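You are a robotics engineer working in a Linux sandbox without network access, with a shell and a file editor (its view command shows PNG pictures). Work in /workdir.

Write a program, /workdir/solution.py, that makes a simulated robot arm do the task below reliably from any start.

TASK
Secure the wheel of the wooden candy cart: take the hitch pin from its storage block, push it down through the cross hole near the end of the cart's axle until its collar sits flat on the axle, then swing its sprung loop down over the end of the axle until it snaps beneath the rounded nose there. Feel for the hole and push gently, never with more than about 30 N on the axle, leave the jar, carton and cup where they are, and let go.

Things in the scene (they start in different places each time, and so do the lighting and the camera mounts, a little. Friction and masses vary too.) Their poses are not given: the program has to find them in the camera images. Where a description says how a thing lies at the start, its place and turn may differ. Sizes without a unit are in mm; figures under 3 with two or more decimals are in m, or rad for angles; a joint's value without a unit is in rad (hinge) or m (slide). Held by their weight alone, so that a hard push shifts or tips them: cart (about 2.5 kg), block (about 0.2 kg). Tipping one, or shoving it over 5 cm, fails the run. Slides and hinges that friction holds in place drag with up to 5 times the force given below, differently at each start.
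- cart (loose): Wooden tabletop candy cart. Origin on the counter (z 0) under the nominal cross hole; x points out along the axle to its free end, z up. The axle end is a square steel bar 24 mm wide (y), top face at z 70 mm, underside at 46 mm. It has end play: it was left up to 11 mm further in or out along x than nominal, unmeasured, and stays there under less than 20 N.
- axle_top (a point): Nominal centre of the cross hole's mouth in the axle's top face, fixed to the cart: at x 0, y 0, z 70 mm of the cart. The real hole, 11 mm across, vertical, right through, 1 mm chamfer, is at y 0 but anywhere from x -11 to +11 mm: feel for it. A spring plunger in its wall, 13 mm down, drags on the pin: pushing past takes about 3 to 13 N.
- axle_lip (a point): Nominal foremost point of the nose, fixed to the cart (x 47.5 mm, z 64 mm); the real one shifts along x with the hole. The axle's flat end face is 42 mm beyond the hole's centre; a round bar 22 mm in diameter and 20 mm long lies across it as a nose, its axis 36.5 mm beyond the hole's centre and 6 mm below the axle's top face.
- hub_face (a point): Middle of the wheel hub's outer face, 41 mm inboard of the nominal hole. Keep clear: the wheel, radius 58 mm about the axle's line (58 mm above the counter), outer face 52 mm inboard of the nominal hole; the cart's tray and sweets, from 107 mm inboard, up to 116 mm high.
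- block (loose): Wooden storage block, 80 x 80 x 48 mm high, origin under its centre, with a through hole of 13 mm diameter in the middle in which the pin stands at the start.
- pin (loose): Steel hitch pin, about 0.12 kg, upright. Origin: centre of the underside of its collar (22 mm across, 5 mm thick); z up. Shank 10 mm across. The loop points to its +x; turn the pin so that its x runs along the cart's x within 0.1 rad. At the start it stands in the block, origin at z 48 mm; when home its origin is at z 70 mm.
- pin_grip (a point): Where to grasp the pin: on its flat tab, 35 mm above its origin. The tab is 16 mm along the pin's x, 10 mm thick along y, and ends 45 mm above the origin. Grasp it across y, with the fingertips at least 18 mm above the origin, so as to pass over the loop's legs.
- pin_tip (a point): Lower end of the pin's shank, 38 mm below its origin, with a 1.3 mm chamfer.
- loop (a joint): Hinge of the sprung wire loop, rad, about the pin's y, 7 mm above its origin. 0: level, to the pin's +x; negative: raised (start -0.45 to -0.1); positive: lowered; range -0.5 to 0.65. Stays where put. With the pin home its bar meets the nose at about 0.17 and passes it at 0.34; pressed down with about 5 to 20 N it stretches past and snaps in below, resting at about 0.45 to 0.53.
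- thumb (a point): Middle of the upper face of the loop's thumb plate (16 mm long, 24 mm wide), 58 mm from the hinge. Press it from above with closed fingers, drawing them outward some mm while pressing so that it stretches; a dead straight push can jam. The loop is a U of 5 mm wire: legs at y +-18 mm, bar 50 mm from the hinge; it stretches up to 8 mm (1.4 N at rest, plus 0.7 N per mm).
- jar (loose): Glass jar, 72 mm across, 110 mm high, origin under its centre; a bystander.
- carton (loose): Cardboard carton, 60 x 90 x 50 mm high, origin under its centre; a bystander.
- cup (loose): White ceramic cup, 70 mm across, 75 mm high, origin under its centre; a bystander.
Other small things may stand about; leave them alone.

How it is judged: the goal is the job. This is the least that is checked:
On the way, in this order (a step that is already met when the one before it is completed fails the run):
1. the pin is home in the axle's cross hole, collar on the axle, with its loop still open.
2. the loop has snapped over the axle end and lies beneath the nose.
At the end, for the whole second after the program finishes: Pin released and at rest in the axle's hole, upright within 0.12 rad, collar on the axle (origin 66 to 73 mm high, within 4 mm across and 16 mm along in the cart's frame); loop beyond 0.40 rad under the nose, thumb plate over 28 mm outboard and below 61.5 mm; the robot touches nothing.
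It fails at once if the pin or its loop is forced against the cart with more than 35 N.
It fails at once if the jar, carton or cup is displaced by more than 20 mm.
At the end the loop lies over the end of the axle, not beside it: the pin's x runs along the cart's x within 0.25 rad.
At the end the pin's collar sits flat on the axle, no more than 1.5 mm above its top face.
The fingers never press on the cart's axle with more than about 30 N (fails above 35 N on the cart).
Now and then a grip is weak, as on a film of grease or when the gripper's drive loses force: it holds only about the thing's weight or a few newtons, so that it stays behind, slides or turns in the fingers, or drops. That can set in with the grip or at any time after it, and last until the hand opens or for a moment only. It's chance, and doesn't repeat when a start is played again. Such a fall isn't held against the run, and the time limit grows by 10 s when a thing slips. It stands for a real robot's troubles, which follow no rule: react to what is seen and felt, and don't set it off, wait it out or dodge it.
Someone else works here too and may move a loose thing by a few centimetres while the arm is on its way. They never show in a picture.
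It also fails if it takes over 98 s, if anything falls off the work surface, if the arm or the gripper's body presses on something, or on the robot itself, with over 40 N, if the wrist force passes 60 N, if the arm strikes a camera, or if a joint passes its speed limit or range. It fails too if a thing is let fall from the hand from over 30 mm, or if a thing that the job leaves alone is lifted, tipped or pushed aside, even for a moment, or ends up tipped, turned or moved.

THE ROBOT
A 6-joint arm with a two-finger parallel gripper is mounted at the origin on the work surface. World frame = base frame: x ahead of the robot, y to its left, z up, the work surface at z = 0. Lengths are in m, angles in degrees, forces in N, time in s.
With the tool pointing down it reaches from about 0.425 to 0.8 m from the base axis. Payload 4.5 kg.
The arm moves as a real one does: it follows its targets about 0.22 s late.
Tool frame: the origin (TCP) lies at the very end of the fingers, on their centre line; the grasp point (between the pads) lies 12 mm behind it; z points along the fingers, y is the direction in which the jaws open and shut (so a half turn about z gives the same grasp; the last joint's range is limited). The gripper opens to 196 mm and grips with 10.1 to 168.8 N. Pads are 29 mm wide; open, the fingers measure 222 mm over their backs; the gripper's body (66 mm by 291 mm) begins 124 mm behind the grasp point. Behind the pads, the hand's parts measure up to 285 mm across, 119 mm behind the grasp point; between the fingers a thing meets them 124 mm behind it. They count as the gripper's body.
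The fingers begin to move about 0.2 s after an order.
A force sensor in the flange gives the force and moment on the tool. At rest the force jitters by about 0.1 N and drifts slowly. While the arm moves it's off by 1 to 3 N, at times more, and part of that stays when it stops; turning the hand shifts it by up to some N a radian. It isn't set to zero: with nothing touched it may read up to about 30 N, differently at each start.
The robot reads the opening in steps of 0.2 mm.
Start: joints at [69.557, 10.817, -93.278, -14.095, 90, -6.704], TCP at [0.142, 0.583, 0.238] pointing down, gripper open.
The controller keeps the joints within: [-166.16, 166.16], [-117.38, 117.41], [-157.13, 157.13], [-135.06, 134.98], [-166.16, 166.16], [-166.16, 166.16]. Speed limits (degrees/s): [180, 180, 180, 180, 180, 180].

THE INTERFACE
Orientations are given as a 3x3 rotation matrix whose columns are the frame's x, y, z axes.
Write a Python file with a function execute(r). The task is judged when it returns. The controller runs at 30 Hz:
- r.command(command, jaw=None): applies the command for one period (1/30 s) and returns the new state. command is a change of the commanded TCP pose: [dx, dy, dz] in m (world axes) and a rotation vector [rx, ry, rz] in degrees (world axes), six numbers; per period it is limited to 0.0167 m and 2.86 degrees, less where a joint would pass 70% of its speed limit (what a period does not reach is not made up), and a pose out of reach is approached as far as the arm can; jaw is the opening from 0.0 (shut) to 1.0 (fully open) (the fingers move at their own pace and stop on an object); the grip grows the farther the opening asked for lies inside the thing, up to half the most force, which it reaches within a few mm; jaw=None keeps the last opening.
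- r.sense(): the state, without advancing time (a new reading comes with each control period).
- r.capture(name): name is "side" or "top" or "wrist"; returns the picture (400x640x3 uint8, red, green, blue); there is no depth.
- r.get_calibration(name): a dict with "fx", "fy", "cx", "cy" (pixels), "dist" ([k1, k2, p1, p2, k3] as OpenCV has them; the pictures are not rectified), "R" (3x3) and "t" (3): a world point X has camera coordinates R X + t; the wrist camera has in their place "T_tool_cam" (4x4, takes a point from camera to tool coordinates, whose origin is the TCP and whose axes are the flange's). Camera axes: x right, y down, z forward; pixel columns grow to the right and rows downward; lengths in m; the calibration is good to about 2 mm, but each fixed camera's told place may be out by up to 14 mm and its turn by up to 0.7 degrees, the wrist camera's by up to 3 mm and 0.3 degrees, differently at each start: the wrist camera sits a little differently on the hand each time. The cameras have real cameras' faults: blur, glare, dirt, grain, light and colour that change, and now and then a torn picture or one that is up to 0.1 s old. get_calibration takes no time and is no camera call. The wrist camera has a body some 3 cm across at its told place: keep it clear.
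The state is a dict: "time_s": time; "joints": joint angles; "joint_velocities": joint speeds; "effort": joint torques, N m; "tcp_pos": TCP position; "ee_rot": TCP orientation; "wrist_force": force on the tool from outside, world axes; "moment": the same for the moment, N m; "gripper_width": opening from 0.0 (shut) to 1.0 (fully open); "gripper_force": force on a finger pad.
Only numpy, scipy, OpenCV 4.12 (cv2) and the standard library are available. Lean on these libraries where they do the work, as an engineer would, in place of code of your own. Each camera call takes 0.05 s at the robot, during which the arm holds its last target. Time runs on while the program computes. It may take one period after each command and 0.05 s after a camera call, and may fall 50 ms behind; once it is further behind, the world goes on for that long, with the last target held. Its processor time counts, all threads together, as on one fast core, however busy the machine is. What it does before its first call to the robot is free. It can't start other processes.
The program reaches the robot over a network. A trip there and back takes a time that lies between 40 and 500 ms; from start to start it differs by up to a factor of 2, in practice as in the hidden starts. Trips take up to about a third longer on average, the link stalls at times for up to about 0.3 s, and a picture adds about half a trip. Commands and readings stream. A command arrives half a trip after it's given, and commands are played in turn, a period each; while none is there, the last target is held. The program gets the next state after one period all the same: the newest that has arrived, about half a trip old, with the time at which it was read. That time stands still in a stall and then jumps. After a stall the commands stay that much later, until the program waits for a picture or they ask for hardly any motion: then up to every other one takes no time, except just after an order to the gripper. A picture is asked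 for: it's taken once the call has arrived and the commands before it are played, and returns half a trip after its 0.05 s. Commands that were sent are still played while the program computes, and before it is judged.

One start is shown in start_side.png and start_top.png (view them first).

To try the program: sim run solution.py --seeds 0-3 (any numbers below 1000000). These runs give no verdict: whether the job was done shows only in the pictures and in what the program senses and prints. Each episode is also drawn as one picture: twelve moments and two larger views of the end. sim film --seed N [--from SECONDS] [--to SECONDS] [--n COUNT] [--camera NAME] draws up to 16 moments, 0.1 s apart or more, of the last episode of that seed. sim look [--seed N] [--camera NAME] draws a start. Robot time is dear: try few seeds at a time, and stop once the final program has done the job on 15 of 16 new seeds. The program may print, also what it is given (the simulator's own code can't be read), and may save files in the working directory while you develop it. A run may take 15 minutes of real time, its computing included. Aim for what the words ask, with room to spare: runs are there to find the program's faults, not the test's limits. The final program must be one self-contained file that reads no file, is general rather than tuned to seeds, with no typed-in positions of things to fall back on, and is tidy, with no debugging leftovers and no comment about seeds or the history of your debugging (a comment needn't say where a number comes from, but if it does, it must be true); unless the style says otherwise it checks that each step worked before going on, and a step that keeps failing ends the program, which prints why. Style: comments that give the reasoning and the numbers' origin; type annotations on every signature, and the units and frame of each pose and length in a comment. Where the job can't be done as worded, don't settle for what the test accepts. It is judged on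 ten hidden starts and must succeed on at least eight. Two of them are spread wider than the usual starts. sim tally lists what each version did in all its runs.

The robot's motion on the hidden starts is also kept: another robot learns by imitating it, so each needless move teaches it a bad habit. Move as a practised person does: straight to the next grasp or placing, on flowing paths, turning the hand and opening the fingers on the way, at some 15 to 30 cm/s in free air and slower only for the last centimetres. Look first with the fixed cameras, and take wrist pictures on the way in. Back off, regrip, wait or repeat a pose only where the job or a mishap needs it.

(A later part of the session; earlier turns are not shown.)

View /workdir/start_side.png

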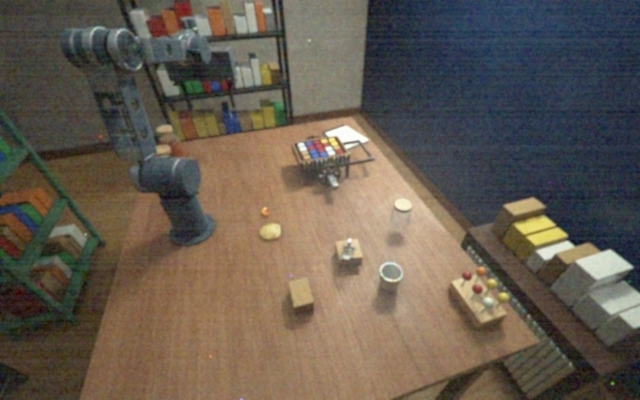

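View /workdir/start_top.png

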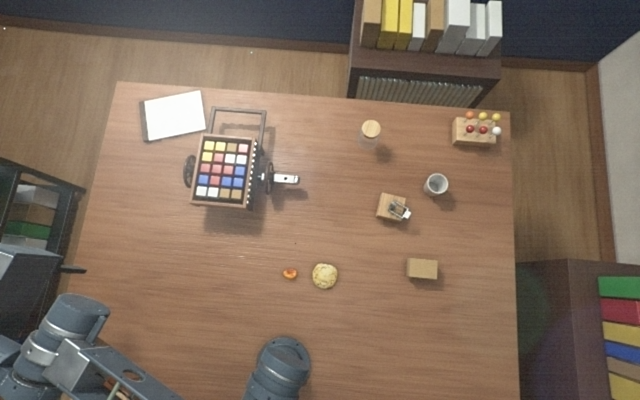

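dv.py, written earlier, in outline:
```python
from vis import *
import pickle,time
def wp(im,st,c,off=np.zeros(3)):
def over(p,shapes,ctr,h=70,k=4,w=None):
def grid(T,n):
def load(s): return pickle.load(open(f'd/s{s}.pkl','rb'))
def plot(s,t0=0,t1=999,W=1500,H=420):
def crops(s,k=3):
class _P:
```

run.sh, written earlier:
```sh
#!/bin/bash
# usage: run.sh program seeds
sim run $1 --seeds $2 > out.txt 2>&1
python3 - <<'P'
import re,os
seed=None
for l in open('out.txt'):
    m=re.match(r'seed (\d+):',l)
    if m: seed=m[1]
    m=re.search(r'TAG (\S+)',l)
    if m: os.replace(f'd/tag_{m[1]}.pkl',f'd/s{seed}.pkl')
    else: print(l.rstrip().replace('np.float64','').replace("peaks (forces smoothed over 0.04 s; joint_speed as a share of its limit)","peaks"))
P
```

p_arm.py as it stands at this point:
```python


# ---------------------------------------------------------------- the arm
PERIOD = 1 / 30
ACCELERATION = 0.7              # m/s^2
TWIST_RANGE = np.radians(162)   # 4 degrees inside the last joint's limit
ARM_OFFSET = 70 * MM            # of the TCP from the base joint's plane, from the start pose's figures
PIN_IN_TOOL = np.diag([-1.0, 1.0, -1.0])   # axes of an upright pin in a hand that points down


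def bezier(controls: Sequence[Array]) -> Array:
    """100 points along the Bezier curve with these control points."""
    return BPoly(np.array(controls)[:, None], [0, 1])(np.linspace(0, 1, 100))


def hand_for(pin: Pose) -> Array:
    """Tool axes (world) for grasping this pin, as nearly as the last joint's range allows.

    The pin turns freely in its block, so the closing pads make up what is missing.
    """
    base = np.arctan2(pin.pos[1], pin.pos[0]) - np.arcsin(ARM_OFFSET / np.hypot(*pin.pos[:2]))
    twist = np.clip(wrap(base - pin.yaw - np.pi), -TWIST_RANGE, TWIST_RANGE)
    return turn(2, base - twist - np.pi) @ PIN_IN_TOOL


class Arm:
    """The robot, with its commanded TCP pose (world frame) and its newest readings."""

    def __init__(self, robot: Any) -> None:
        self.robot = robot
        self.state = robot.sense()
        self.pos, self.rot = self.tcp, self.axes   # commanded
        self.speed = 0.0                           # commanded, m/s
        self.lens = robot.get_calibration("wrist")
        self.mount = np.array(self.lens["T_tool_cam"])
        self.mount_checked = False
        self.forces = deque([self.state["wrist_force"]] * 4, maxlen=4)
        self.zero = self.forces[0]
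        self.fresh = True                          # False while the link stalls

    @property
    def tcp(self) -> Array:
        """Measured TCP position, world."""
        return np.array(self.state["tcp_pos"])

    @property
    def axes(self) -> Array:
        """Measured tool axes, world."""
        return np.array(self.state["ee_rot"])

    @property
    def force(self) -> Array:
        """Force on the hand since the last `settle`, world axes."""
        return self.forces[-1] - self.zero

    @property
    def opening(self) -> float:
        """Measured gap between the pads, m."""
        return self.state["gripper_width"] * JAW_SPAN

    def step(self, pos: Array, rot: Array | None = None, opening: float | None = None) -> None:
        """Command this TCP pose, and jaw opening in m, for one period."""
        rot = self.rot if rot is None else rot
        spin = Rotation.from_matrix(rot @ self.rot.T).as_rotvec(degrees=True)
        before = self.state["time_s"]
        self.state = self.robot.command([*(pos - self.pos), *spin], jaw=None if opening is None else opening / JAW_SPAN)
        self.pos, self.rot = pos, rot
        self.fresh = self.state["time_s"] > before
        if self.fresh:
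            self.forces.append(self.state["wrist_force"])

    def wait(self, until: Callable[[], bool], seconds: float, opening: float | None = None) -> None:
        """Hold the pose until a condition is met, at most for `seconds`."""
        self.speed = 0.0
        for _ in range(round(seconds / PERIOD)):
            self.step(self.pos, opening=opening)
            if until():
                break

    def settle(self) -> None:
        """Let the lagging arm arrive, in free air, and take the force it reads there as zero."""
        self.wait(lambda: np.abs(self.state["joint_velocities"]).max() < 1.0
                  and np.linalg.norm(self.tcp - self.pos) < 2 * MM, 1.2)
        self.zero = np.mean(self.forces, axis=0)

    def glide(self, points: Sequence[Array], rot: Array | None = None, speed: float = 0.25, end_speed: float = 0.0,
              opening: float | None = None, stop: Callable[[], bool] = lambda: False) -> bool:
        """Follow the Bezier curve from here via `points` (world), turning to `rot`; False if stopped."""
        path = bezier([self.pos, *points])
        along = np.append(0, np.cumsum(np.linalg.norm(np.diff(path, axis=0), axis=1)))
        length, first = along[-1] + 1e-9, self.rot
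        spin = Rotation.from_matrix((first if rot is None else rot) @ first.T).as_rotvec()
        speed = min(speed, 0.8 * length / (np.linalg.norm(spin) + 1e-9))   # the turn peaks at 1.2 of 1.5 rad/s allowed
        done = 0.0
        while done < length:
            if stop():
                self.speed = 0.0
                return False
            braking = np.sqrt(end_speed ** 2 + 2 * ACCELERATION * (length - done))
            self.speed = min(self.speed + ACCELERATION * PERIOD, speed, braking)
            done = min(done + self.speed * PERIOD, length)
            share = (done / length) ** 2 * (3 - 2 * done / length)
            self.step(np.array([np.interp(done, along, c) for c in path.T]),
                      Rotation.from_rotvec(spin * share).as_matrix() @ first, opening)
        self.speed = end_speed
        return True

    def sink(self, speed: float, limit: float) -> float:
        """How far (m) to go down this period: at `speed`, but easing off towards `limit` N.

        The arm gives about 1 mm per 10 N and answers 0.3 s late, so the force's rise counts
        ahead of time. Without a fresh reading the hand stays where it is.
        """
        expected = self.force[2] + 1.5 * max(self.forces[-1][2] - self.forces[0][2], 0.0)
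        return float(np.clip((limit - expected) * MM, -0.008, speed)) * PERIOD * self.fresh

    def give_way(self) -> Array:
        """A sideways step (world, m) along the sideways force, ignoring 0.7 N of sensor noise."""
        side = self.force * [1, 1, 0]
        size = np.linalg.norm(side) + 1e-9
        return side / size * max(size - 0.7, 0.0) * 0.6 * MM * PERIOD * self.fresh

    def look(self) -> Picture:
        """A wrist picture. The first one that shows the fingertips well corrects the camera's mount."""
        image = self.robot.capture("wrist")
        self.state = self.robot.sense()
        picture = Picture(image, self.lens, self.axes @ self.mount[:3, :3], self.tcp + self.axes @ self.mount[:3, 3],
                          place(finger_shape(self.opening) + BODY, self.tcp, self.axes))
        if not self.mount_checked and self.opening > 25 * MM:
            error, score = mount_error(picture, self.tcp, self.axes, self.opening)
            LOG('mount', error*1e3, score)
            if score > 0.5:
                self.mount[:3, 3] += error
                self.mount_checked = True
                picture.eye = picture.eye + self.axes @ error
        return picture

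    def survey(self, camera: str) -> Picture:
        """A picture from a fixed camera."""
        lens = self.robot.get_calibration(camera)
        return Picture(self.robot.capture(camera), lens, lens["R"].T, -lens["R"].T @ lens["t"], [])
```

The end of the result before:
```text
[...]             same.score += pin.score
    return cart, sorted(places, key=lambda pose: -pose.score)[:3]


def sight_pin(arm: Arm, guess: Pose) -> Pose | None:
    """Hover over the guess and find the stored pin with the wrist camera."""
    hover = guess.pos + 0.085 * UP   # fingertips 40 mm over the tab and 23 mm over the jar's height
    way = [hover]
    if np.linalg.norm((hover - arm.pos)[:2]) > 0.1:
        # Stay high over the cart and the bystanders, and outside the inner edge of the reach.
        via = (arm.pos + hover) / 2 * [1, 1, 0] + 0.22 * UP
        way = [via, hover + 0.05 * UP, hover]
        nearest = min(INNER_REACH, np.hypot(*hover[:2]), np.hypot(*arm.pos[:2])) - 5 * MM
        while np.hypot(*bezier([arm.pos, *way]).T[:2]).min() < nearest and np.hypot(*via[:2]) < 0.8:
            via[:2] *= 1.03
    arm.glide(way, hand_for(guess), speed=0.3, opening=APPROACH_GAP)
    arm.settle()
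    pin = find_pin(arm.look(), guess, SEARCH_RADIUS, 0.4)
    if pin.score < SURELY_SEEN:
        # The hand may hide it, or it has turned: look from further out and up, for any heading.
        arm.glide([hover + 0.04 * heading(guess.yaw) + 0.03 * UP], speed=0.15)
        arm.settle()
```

```bash
cd /workdir; ./run.sh solution.py 200-215 | grep -vE "printed|drawn"; python3 - <<'E'
import cv2,glob,numpy as np
T=[]
for s in range(200,216):
    im=cv2.imread(glob.glob(f'pics/film_*_{s}.png')[0]); a=cv2.resize(im[755:935,200:360],(213,240),interpolation=cv2.INTER_CUBIC); b=cv2.resize(im[740:1060,680:1120],(280,240),interpolation=cv2.INTER_AREA)
    o=np.hstack([a,b]); cv2.putText(o,str(s),(4,18),0,.6,(0,255,0),2); T.append(o)
cv2.imwrite('m.png',np.vstack([np.hstack(T[i:i+4]) for i in range(0,16,4)]))
E
```

View /workdir/m.png

```text
seed 200: ran (24.48 s, 0.15 s of it while the program computed)
  peaks: {'wrist_N': 19.39, 'joint_speed': 0.24}
    The push ended at 18 N with the hand -0.5 mm from its due height.
    Done: the pin is home, +0.00 rad off the axle's line, with its loop at 0.52 rad.
seed 201: ran (24.43 s, 0.17 s of it while the program computed)
  peaks: {'wrist_N': 20.59, 'joint_speed': 0.24}
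    The push ended at 20 N with the hand -0.7 mm from its due height.
    Done: the pin is home, -0.01 rad off the axle's line, with its loop at 0.51 rad.
seed 202: ran (28.51 s, 0.1 s of it while the program computed)
  peaks: {'wrist_N': 3.14, 'joint_speed': 0.41}
    Stopped: could not take the pin out of its block.
seed 203: ran (27.03 s, 0.21 s of it while the program computed)
  peaks: {'wrist_N': 20.16, 'joint_speed': 0.22}; upsets: ['cart was moved 23 mm at 8.3 s']
    The axle has moved; looking again.
    The push ended at 18 N with the hand -0.6 mm from its due height.
    Done: the pin is home, -0.00 rad off the axle's line, with its loop at 0.53 rad.
seed 204: ran (24.57 s, 0.21 s of it while the program computed)
  peaks: {'wrist_N': 23.8, 'joint_speed': 0.24}
    The push ended at 22 N with the hand -0.5 mm from its due height.
    Done: the pin is home, -0.01 rad off the axle's line, with its loop at 0.51 rad.
seed 205: ran (24.83 s, 0.22 s of it while the program computed)
  peaks: {'wrist_N': 18.87, 'joint_speed': 0.22}; upsets: ['cart was moved 21 mm at 8.7 s']
    The push ended at 18 N with the hand -0.4 mm from its due height.
    Done: the pin is home, -0.00 rad off the axle's line, with its loop at 0.51 rad.
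seed 206: ran (12.85 s, 0.22 s of it while the program computed)
  peaks: {'wrist_N': 2.8, 'joint_speed': 0.45}; upsets: ['cart was moved 22 mm at 4.0 s']
    Stopped: no pin stands in the block; if it fell over, it cannot be picked up.
seed 207: ran (24.51 s, 0.33 s of it while the program computed)
  peaks: {'wrist_N': 19.06, 'joint_speed': 0.22}; upsets: ['cart was moved 16 mm at 2.4 s']
    The push ended at 18 N with the hand -0.5 mm from its due height.
    Done: the pin is home, -0.01 rad off the axle's line, with its loop at 0.49 rad.
seed 208: ran (29.76 s, 0.13 s of it while the program computed)
  peaks: {'wrist_N': 40.85, 'joint_speed': 0.5}
    Stopped: could not take the pin out of its block.
seed 209: ran (28.28 s, 0.06 s of it while the program computed)
  peaks: {'wrist_N': 3.06, 'joint_speed': 0.4}
    Stopped: could not take the pin out of its block.
seed 210: ran (25.52 s, 0.22 s of it while the program computed)
  peaks: {'wrist_N': 23.54, 'joint_speed': 0.27}; upsets: ['cart was moved 23 mm at 2.8 s']
    The push ended at 21 N with the hand -0.7 mm from its due height.
    Done: the pin is home, +0.00 rad off the axle's line, with its loop at 0.52 rad.
seed 211: ran (28.35 s, 0.2 s of it while the program computed)
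  peaks: {'wrist_N': 20.71, 'joint_speed': 0.24}; upsets: ['cart was moved 22 mm at 8.4 s']
    The push ended at 19 N with the hand -12.9 mm from its due height.
    Done: the pin is home, -0.00 rad off the axle's line, with its loop at 0.51 rad.
seed 212: ran (24.11 s, 0.12 s of it while the program computed)
  peaks: {'wrist_N': 19.72, 'joint_speed': 0.34}
    The push ended at 18 N with the hand -0.5 mm from its due height.
    Done: the pin is home, -0.01 rad off the axle's line, with its loop at 0.50 rad.
seed 213: ran (24.07 s, 0.18 s of it while the program computed)
  peaks: {'wrist_N': 18.09, 'joint_speed': 0.28}
    The push ended at 17 N with the hand -0.5 mm from its due height.
    Done: the pin is home, -0.02 rad off the axle's line, with its loop at 0.53 rad.
seed 214: ran (43.34 s, 0.17 s of it while the program computed)
  peaks: {'wrist_N': 26.44, 'joint_speed': 0.36}; upsets: ['cart was moved 24 mm at 2.7 s']
    The pin slipped out of the fingers; looking for it in the block.
    The push ended at 18 N with the hand -0.7 mm from its due height.
    The loop stands at 0.41 rad; pressing again.
    The loop stands at 0.41 rad; pressing again.
    The loop stands at 0.40 rad; pressing again.
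    Stopped: the loop does not stay under the nose.
seed 215: ran (30.88 s, 0.12 s of it while the program computed)
  peaks: {'wrist_N': 25.49, 'joint_speed': 0.25}; upsets: ['cart was moved 25 mm at 4.8 s']
    The pin has slid 6 mm and turned -0.03 rad in the fingers; allowing for it.
    The push ended at 18 N with the hand -2.8 mm from its due height.
    Done: the pin is home, +0.00 rad off the axle's line, with its loop at 0.52 rad.
16 run
```

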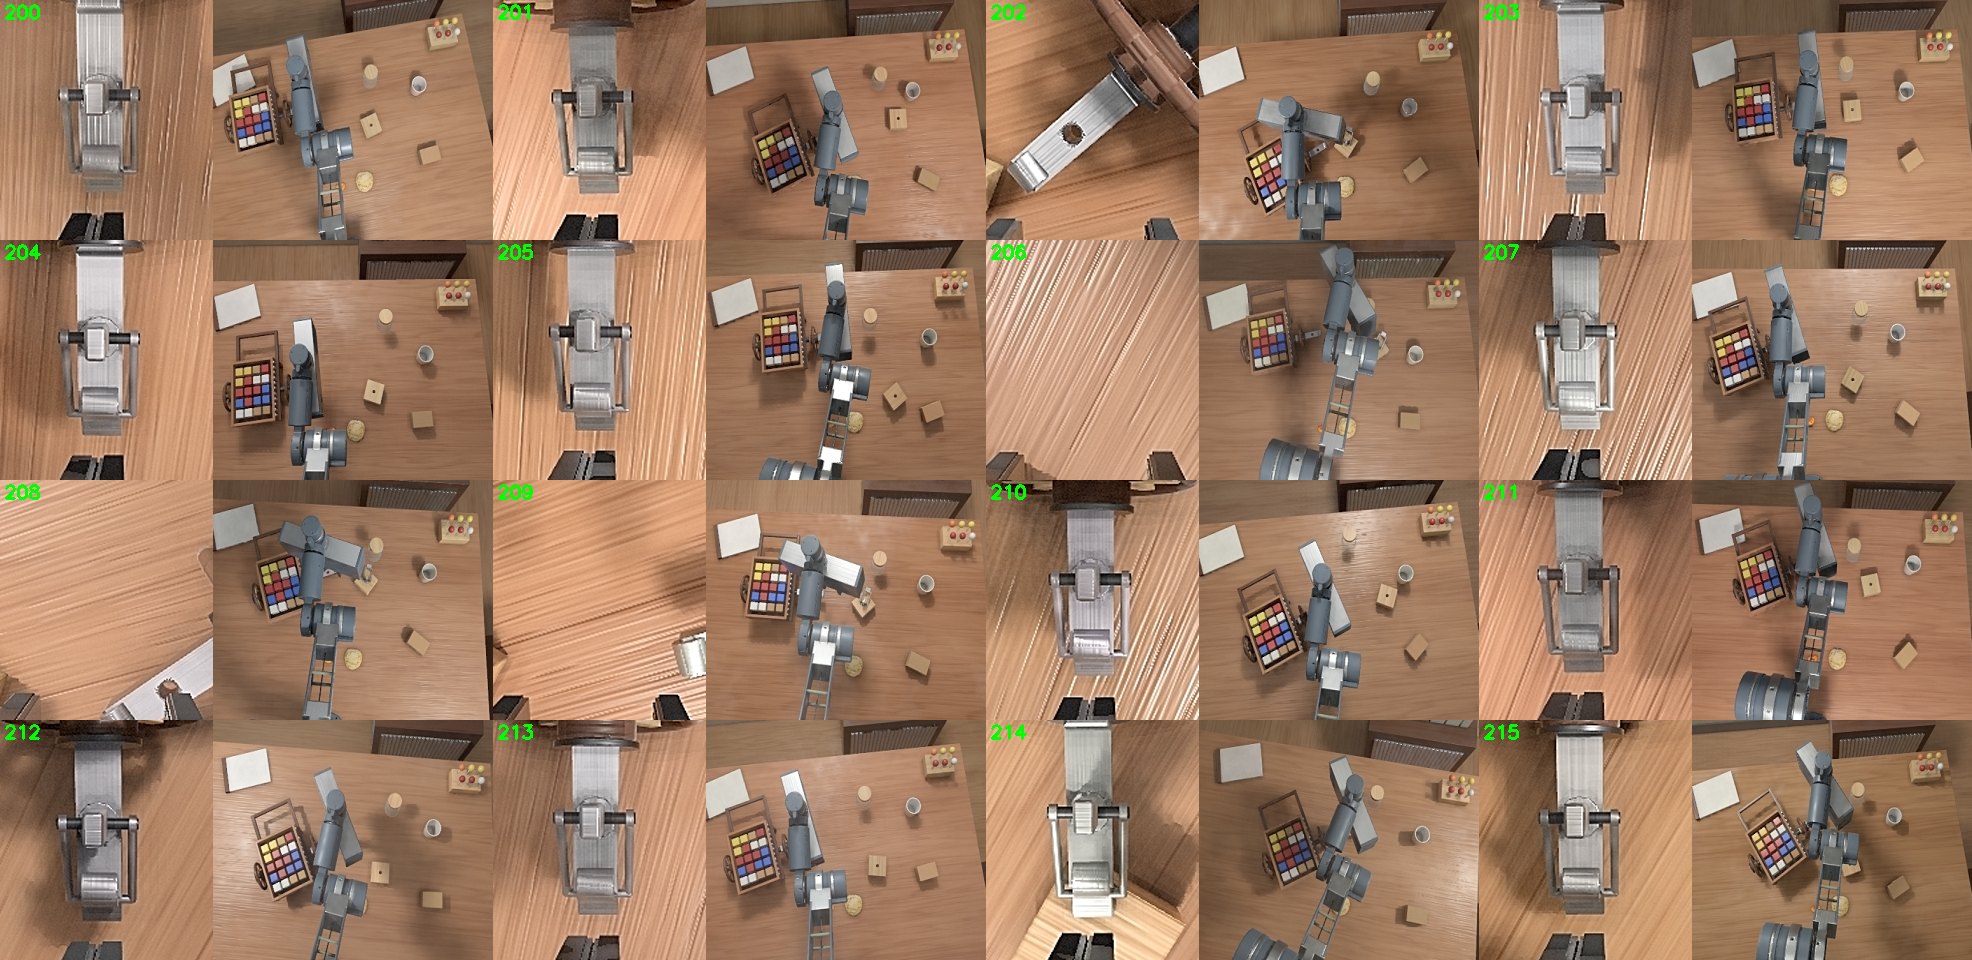

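```bash
cd /workdir; python3 - <<'E'
import cv2,subprocess,numpy as np
T=[]
for s in (202,206,208,209,214,215):
    f=subprocess.check_output(f'sim look --seed {s} --camera top',shell=True,text=True).split()[1]
    o=cv2.resize(cv2.imread(f)[100:300,150:470],None,fx=2,fy=2,interpolation=cv2.INTER_CUBIC); cv2.putText(o,str(s),(4,18),0,.6,(0,255,0),2); T.append(o)
cv2.imwrite('m.png',np.vstack([np.hstack(T[i:i+3]) for i in (0,3)]))
E
ls pics/film_*_2{02,14}.png; cp pics/film_*_214.png m2.png; cp pics/film_*_202.png m3.png
```

View /workdir/m.png

View /workdir/m2.png

View /workdir/m3.png

```text
pics/film_82_202.png
pics/film_82_214.png
```

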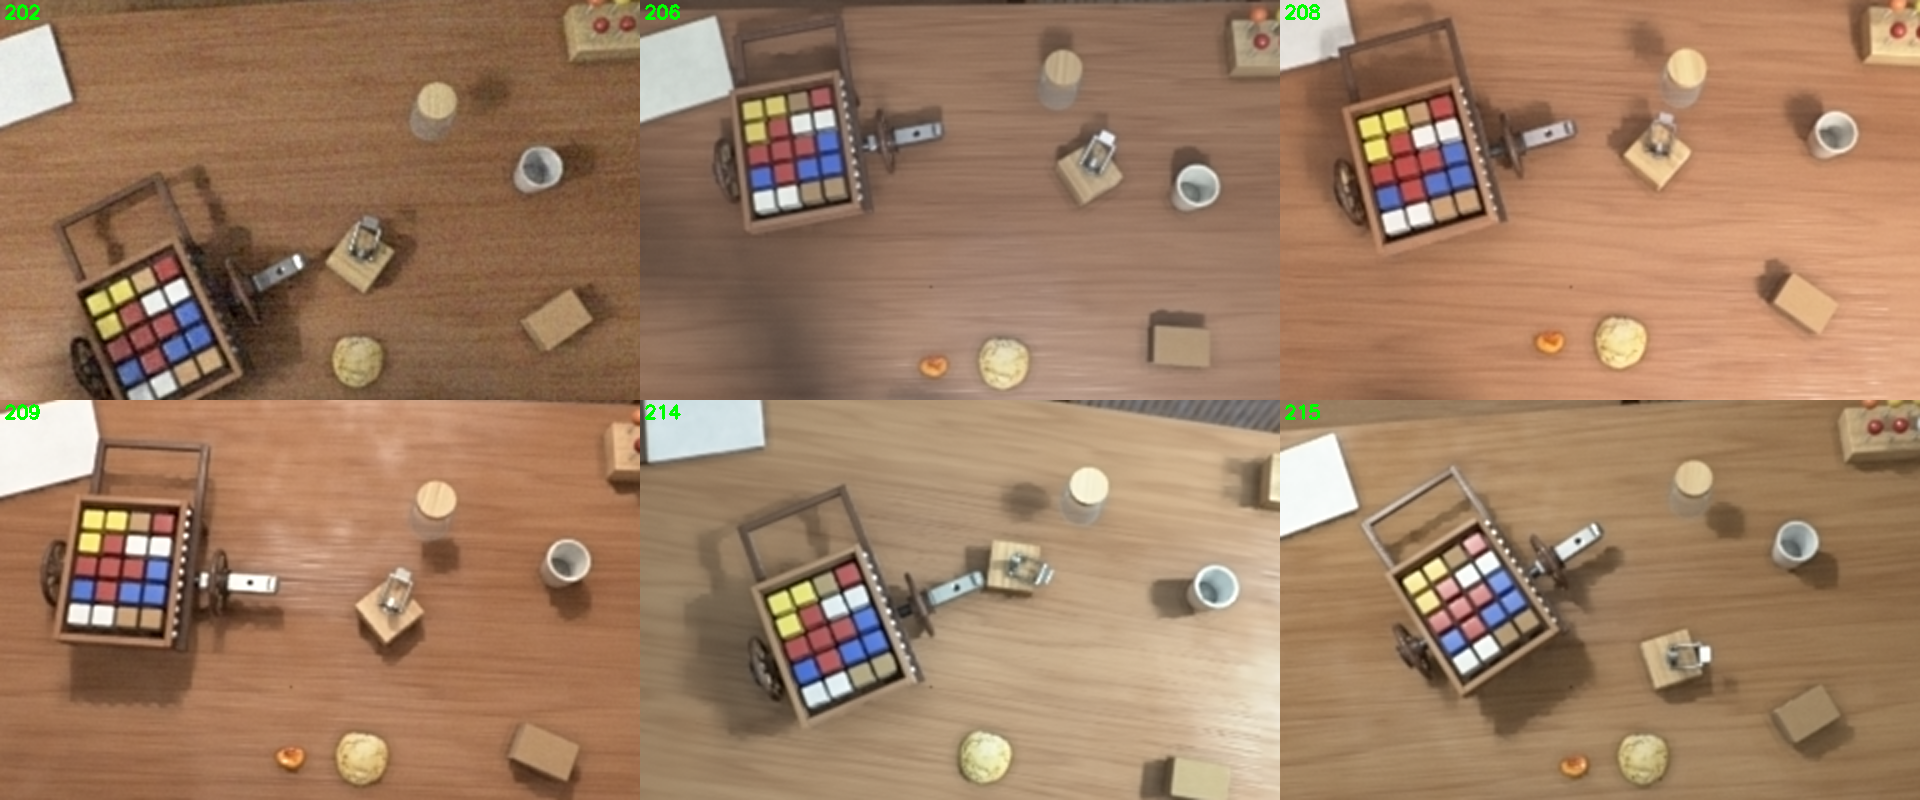

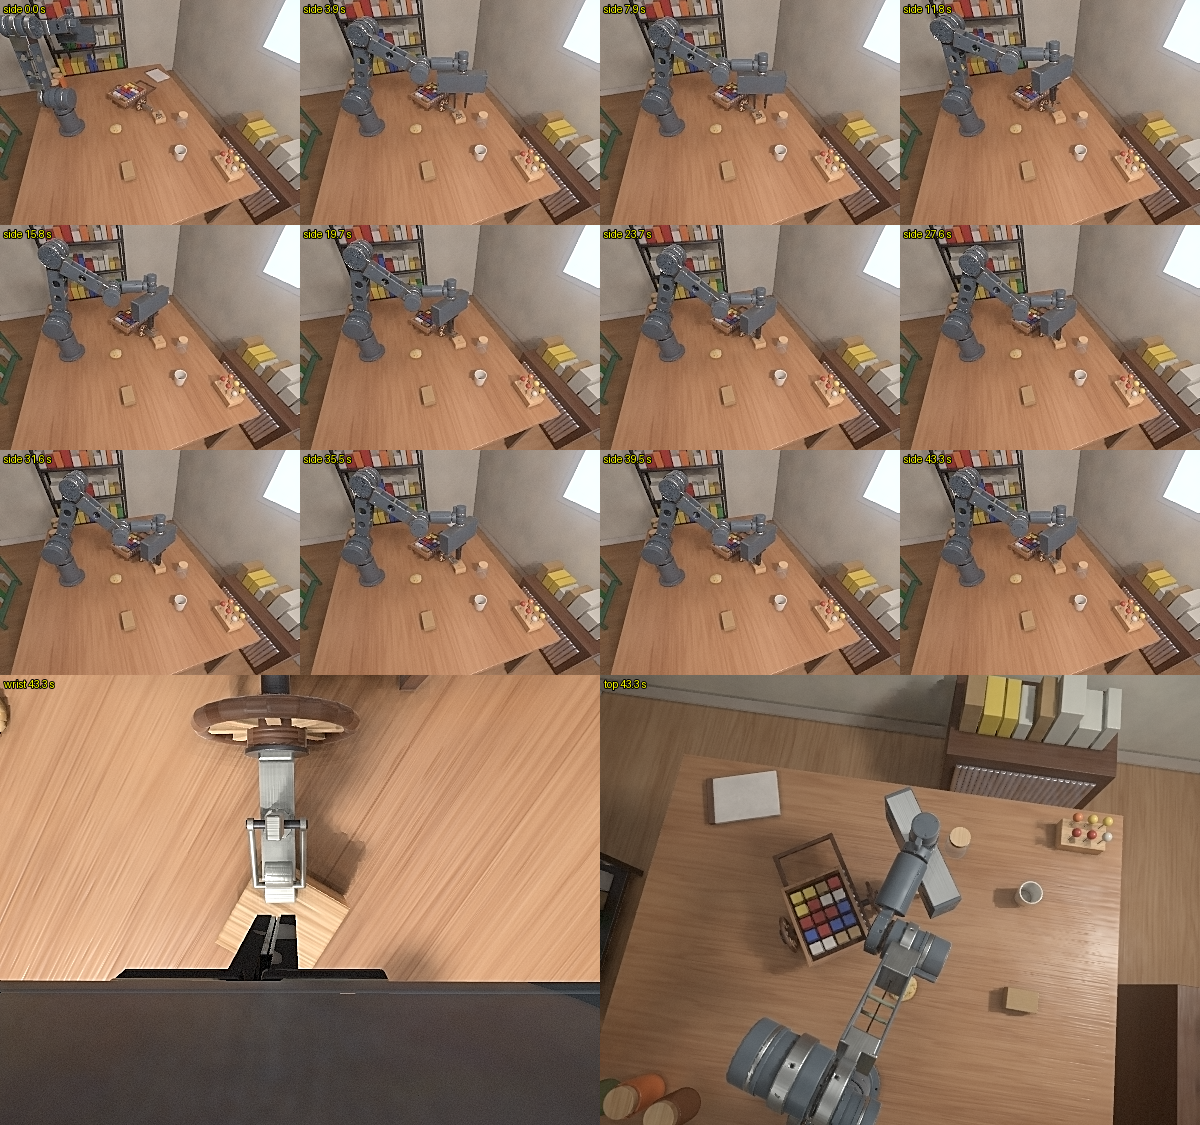

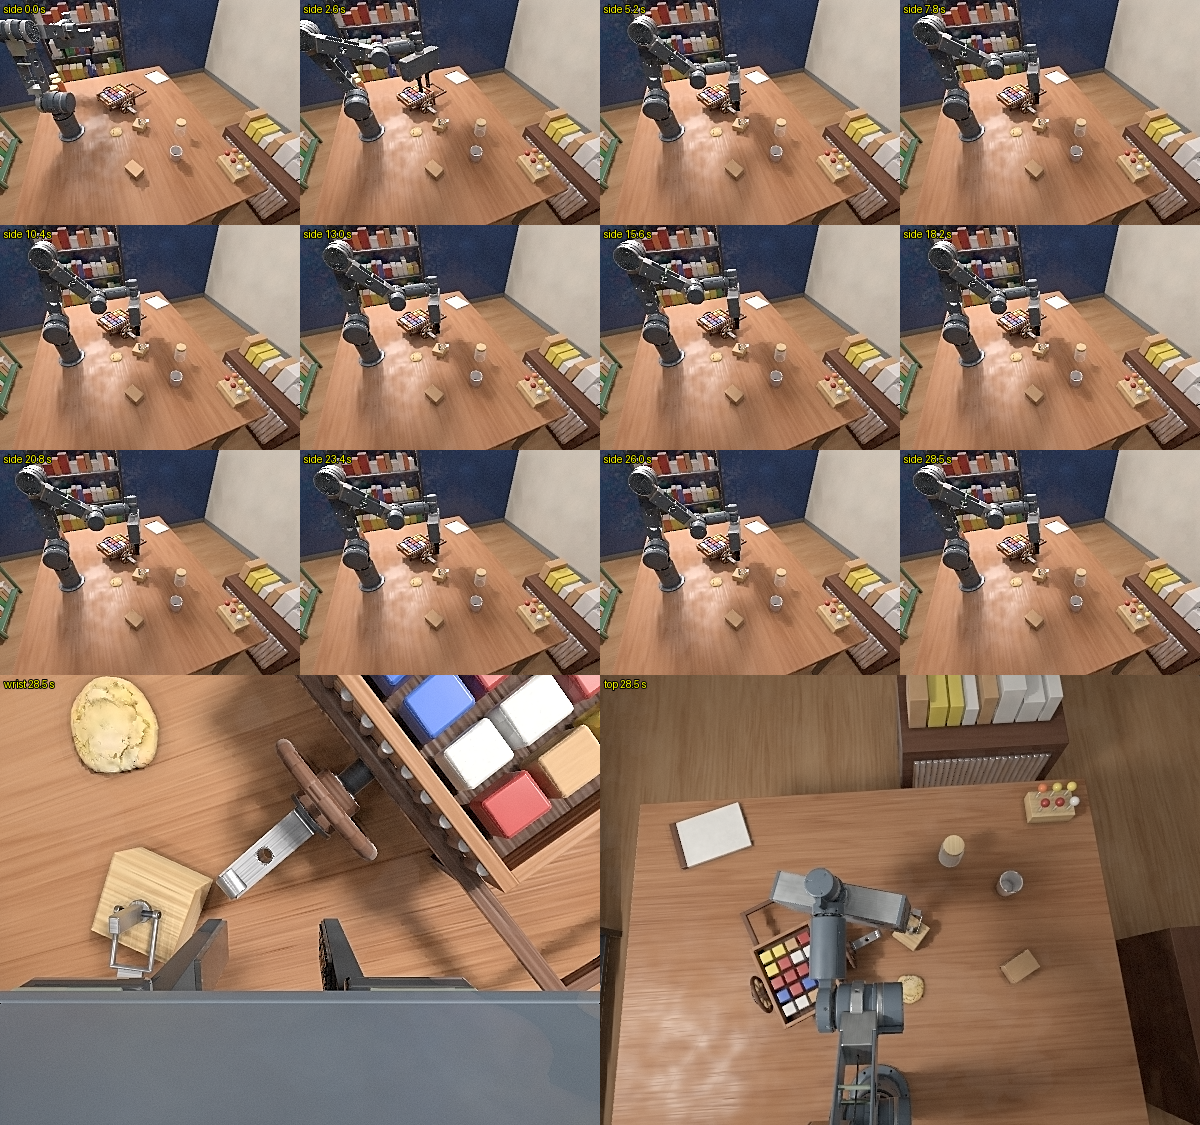

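```bash
cd /workdir; cat > t11.py <<'E'
from dv import *
import subprocess,shutil,os
C=[pickle.load(open(f'd/fx{s}.pkl','rb'))['top'][1] for s in range(24)]
c=dict(C[0]); c['R']=Rotation.from_matrix([k['R'] for k in C]).mean().as_matrix(); eye=np.mean([-k['R'].T@k['t'] for k in C],0)
R=[]
for s in list(range(200,216))+list(range(300,420)):
    if not os.path.exists(f'd/lt{s}.png'):
        f=subprocess.check_output(f'sim look --seed {s} --camera top',shell=True,text=True).split()[1]; shutil.move(f,f'd/lt{s}.png')
    p=Picture(cv2.imread(f'd/lt{s}.png')[...,::-1].copy(),c,c['R'].T,eye,[])
    cart=find_cart(p); B=sorted(find_blocks(p,cart),key=lambda b:-b.score); b=B[0]
    tw=lambda q:np.degrees(np.arctan2(q.pos[1],q.pos[0])-np.arcsin(.07/np.hypot(*q.pos[:2]))-q.yaw-np.pi)
    d=turn(2,cart.yaw).T@(b.pos-cart.pos)
    R.append([s,tw(b),tw(cart),np.degrees(b.yaw),np.degrees(cart.yaw),np.hypot(d[0]-.058,d[1])*1e3,np.hypot(*b.pos[:2])*1e3,np.hypot(*cart.pos[:2])*1e3,cart.score*100,b.score*100,B[1].score*100])
R=np.array(R); np.set_printoptions(precision=0)
print('seed twistpin twistcart pinyaw cartyaw plate-block rblock rcart sc sb sb2')
print(np.percentile(R,[0,2,10,50,90,98,100],axis=0)); print(R[R[:,1]<-160]); print(R[R[:,5]<85]); print(R[(R[:,9]<95)|(R[:,8]<50)])
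E
python3 t11.py
```

```text
seed twistpin twistcart pinyaw cartyaw plate-block rblock rcart sc sb sb2
[[ 200. -195. -133. -156.  -95.   56.  421.  407.   36.   92.   52.]
 [ 203. -187. -129. -144.  -95.   71.  429.  421.   41.  105.   58.]
 [ 214. -168. -122. -132.  -90.  148.  454.  445.   58.  113.   61.]
 [ 352. -122. -105.  -84.  -70.  271.  547.  543.   72.  125.   68.]
 [ 406.  -84.  -90.  -48.  -60.  387.  643.  647.   76.  136.   76.]
 [ 416.  -72.  -81.  -24.  -53.  454.  673.  679.   77.  144.   80.]
 [ 419.  -56.  -77.  -12.  -50.  479.  720.  700.   80.  147.   83.]]
[[ 202. -178. -121.  -24.  -65.   82.  460.  407.   69.  135.   80.]
 [ 206. -186. -105.  -24.  -80.  236.  651.  646.   75.  130.   65.]
 [ 208. -188. -112.  -12.  -70.  151.  640.  662.   76.  121.   74.]
 [ 209. -180.  -85.  -24.  -95.  173.  554.  566.   72.  129.   80.]
 [ 302. -171.  -97.  -36.  -65.  305.  455.  486.   73.  113.   67.]
 [ 315. -172. -119.  -36.  -65.  198.  515.  587.   75.  113.   69.]
 [ 316. -177. -116.  -48.  -70.  395.  446.  680.   75.  120.   67.]
 [ 319. -195. -108.  -24.  -80.  180.  421.  436.   77.  115.   72.]
 [ 320. -164. -114.  -48.  -75.  153.  526.  483.   54.  113.   52.]
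 [ 329. -173. -131.  -36.  -50.  225.  425.  526.   72.  130.   74.]
 [ 334. -172. -105.  -48.  -85.  269.  632.  579.   74.  130.   78.]
 [ 367. -162. -116.  -36.  -65.  145.  584.  620.   74.  131.   63.]
 [ 371. -180. -101.  -36.  -80.  236.  492.  489.   69.  128.   67.]
 [ 374. -167. -105.  -48.  -60.  369.  500.  501.   76.  138.   77.]
 [ 381. -170. -118.  -48.  -70.  248.  577.  480.   77.  126.   69.]
 [ 397. -165.  -92.  -48.  -80.  387.  649.  486.   71.  116.   71.]
 [ 402. -171.  -78.  -48.  -85.  479.  610.  452.   64.  120.   76.]
 [ 405. -165. -133.  -48.  -60.  175.  544.  596.   76.  133.   74.]
 [ 407. -194. -117.  -36.  -75.  301.  447.  555.   76.  119.   74.]]
[[ 202. -178. -121.  -24.  -65.   82.  460.  407.   69.  135.   80.]
 [ 214.  -79. -126. -120.  -65.   56.  622.  558.   74.  109.   62.]
 [ 300. -136. -105.  -60.  -80.   72.  655.  656.   48.  136.   80.]
 [ 323. -127. -116.  -72.  -70.   80.  578.  540.   71.  115.   64.]
 [ 324. -117. -118.  -84.  -75.   72.  602.  515.   72.  121.   68.]
 [ 342. -115. -112.  -84.  -80.   67.  536.  456.   73.  118.   68.]
 [ 369. -102. -102.  -96.  -85.   69.  598.  628.   70.  132.   58.]]
[[ 300. -136. -105.  -60.  -80.   72.  655.  656.   48.  136.   80.]
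 [ 308. -119.  -95.  -96.  -70.  387.  504.  551.   36.  132.   75.]
 [ 347.  -85.  -91. -120.  -80.  326.  620.  428.   47.  126.   70.]
 [ 348. -148. -108.  -72.  -70.  393.  633.  597.   38.  129.   71.]
 [ 357.  -99. -109. -108.  -60.  306.  505.  569.   37.  119.   68.]
 [ 373. -149.  -92.  -72.  -85.  358.  573.  517.   72.   92.   62.]
 [ 404. -157.  -97.  -48.  -70.  237.  451.  452.   42.  127.   71.]
 [ 410. -111.  -83.  -84.  -75.  316.  602.  510.   47.  125.   69.]]
```

```bash
cd /workdir; cat > t12.py <<'E'
from dv import *
C=[pickle.load(open(f'd/fx{s}.pkl','rb'))['top'][1] for s in range(24)]
c=dict(C[0]); c['R']=Rotation.from_matrix([k['R'] for k in C]).mean().as_matrix(); eye=np.mean([-k['R'].T@k['t'] for k in C],0)
T=[]
for s in (300,308,347,348,357,373,404,410,342):
    im=cv2.imread(f'd/lt{s}.png'); p=Picture(im[...,::-1].copy(),c,c['R'].T,eye,[])
    cart=find_cart(p); b=max(find_blocks(p,cart),key=lambda b:b.score)
    for q in (cart,b): cv2.arrowedLine(im,tuple(p.pixels(q.pos).astype(int).tolist()),tuple(p.pixels(q.pos+.08*heading(q.yaw)).astype(int).tolist()),(0,255,0),1)
    o=cv2.resize(im[90:310,120:480],None,fx=1.7,fy=1.7); cv2.putText(o,f'{s} {cart.score:.2f}',(4,18),0,.6,(0,255,0),2); T.append(o)
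cv2.imwrite('m.png',grid(T,3))
E
python3 t12.py; grep -n "def glide" -A24 p_arm.py; grep -n "def hand_for" -A10 p_arm.py; grep -n "hand_for" p_task.py
```

View /workdir/m.png

```text
86:    def glide(self, points: Sequence[Array], rot: Array | None = None, speed: float = 0.25, end_speed: float = 0.0,
87-              opening: float | None = None, stop: Callable[[], bool] = lambda: False) -> bool:
88-        """Follow the Bezier curve from here via `points` (world), turning to `rot`; False if stopped."""
89-        path = bezier([self.pos, *points])
90-        along = np.append(0, np.cumsum(np.linalg.norm(np.diff(path, axis=0), axis=1)))
91-        length, first = along[-1] + 1e-9, self.rot
92-        spin = Rotation.from_matrix((first if rot is None else rot) @ first.T).as_rotvec()
93-        speed = min(speed, 0.8 * length / (np.linalg.norm(spin) + 1e-9))   # the turn peaks at 1.2 of 1.5 rad/s allowed
94-        done = 0.0
95-        while done < length:
96-            if stop():
97-                self.speed = 0.0
98-                return False
99-            braking = np.sqrt(end_speed ** 2 + 2 * ACCELERATION * (length - done))
100-            self.speed = min(self.speed + ACCELERATION * PERIOD, speed, braking)
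101-            done = min(done + self.speed * PERIOD, length)
102-            share = (done / length) ** 2 * (3 - 2 * done / length)
103-            self.step(np.array([np.interp(done, along, c) for c in path.T]),
104-                      Rotation.from_rotvec(spin * share).as_matrix() @ first, opening)
105-        self.speed = end_speed
106-        return True
107-
108-    def sink(self, speed: float, limit: float) -> float:
109-        """How far (m) to go down this period: at `speed`, but easing off towards `limit` N.
110-
16:def hand_for(pin: Pose) -> Array:
17-    """Tool axes (world) for grasping this pin, as nearly as the last joint's range allows.
18-
19-    The pin turns freely in its block, so the closing pads make up what is missing.
20-    """
21-    base = np.arctan2(pin.pos[1], pin.pos[0]) - np.arcsin(ARM_OFFSET / np.hypot(*pin.pos[:2]))
22-    twist = np.clip(wrap(base - pin.yaw - np.pi), -TWIST_RANGE, TWIST_RANGE)
23-    return turn(2, base - twist - np.pi) @ PIN_IN_TOOL
24-
25-
26-class Arm:
61:    arm.glide(way, hand_for(guess), speed=0.3, opening=APPROACH_GAP)
77:    if arm.glide([goal + 0.05 * UP, goal + 0.04 * UP, goal], hand_for(pin), speed=0.1, stop=lambda: arm.force[2] > 8):
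121:                and arm.glide([arm.pos + 0.11 * UP, goal + 0.02 * UP, goal], hand_for(cart), stop=lost)):
202:    rot = hand_for(hole) @ PIN_IN_TOOL @ held.rot.T
259:        arm.glide([(arm.pos + rise) / 2, rise, goal], hand_for(hole), speed=0.15)
292:    arm.glide([arm.pos * [1, 1, 0] + max(start[2], arm.pos[2]) * UP, start], hand_for(hole), speed=0.15)
309:    arm.glide([arm.pos * [1, 1, 0] + max(clear[2] - 4 * MM, arm.pos[2]) * UP, clear], hand_for(hole),
319:        arm.glide([over_thumb(pin, z + 0.015), over_thumb(pin, z)], hand_for(pin), speed=0.08, end_speed=0.015,
```

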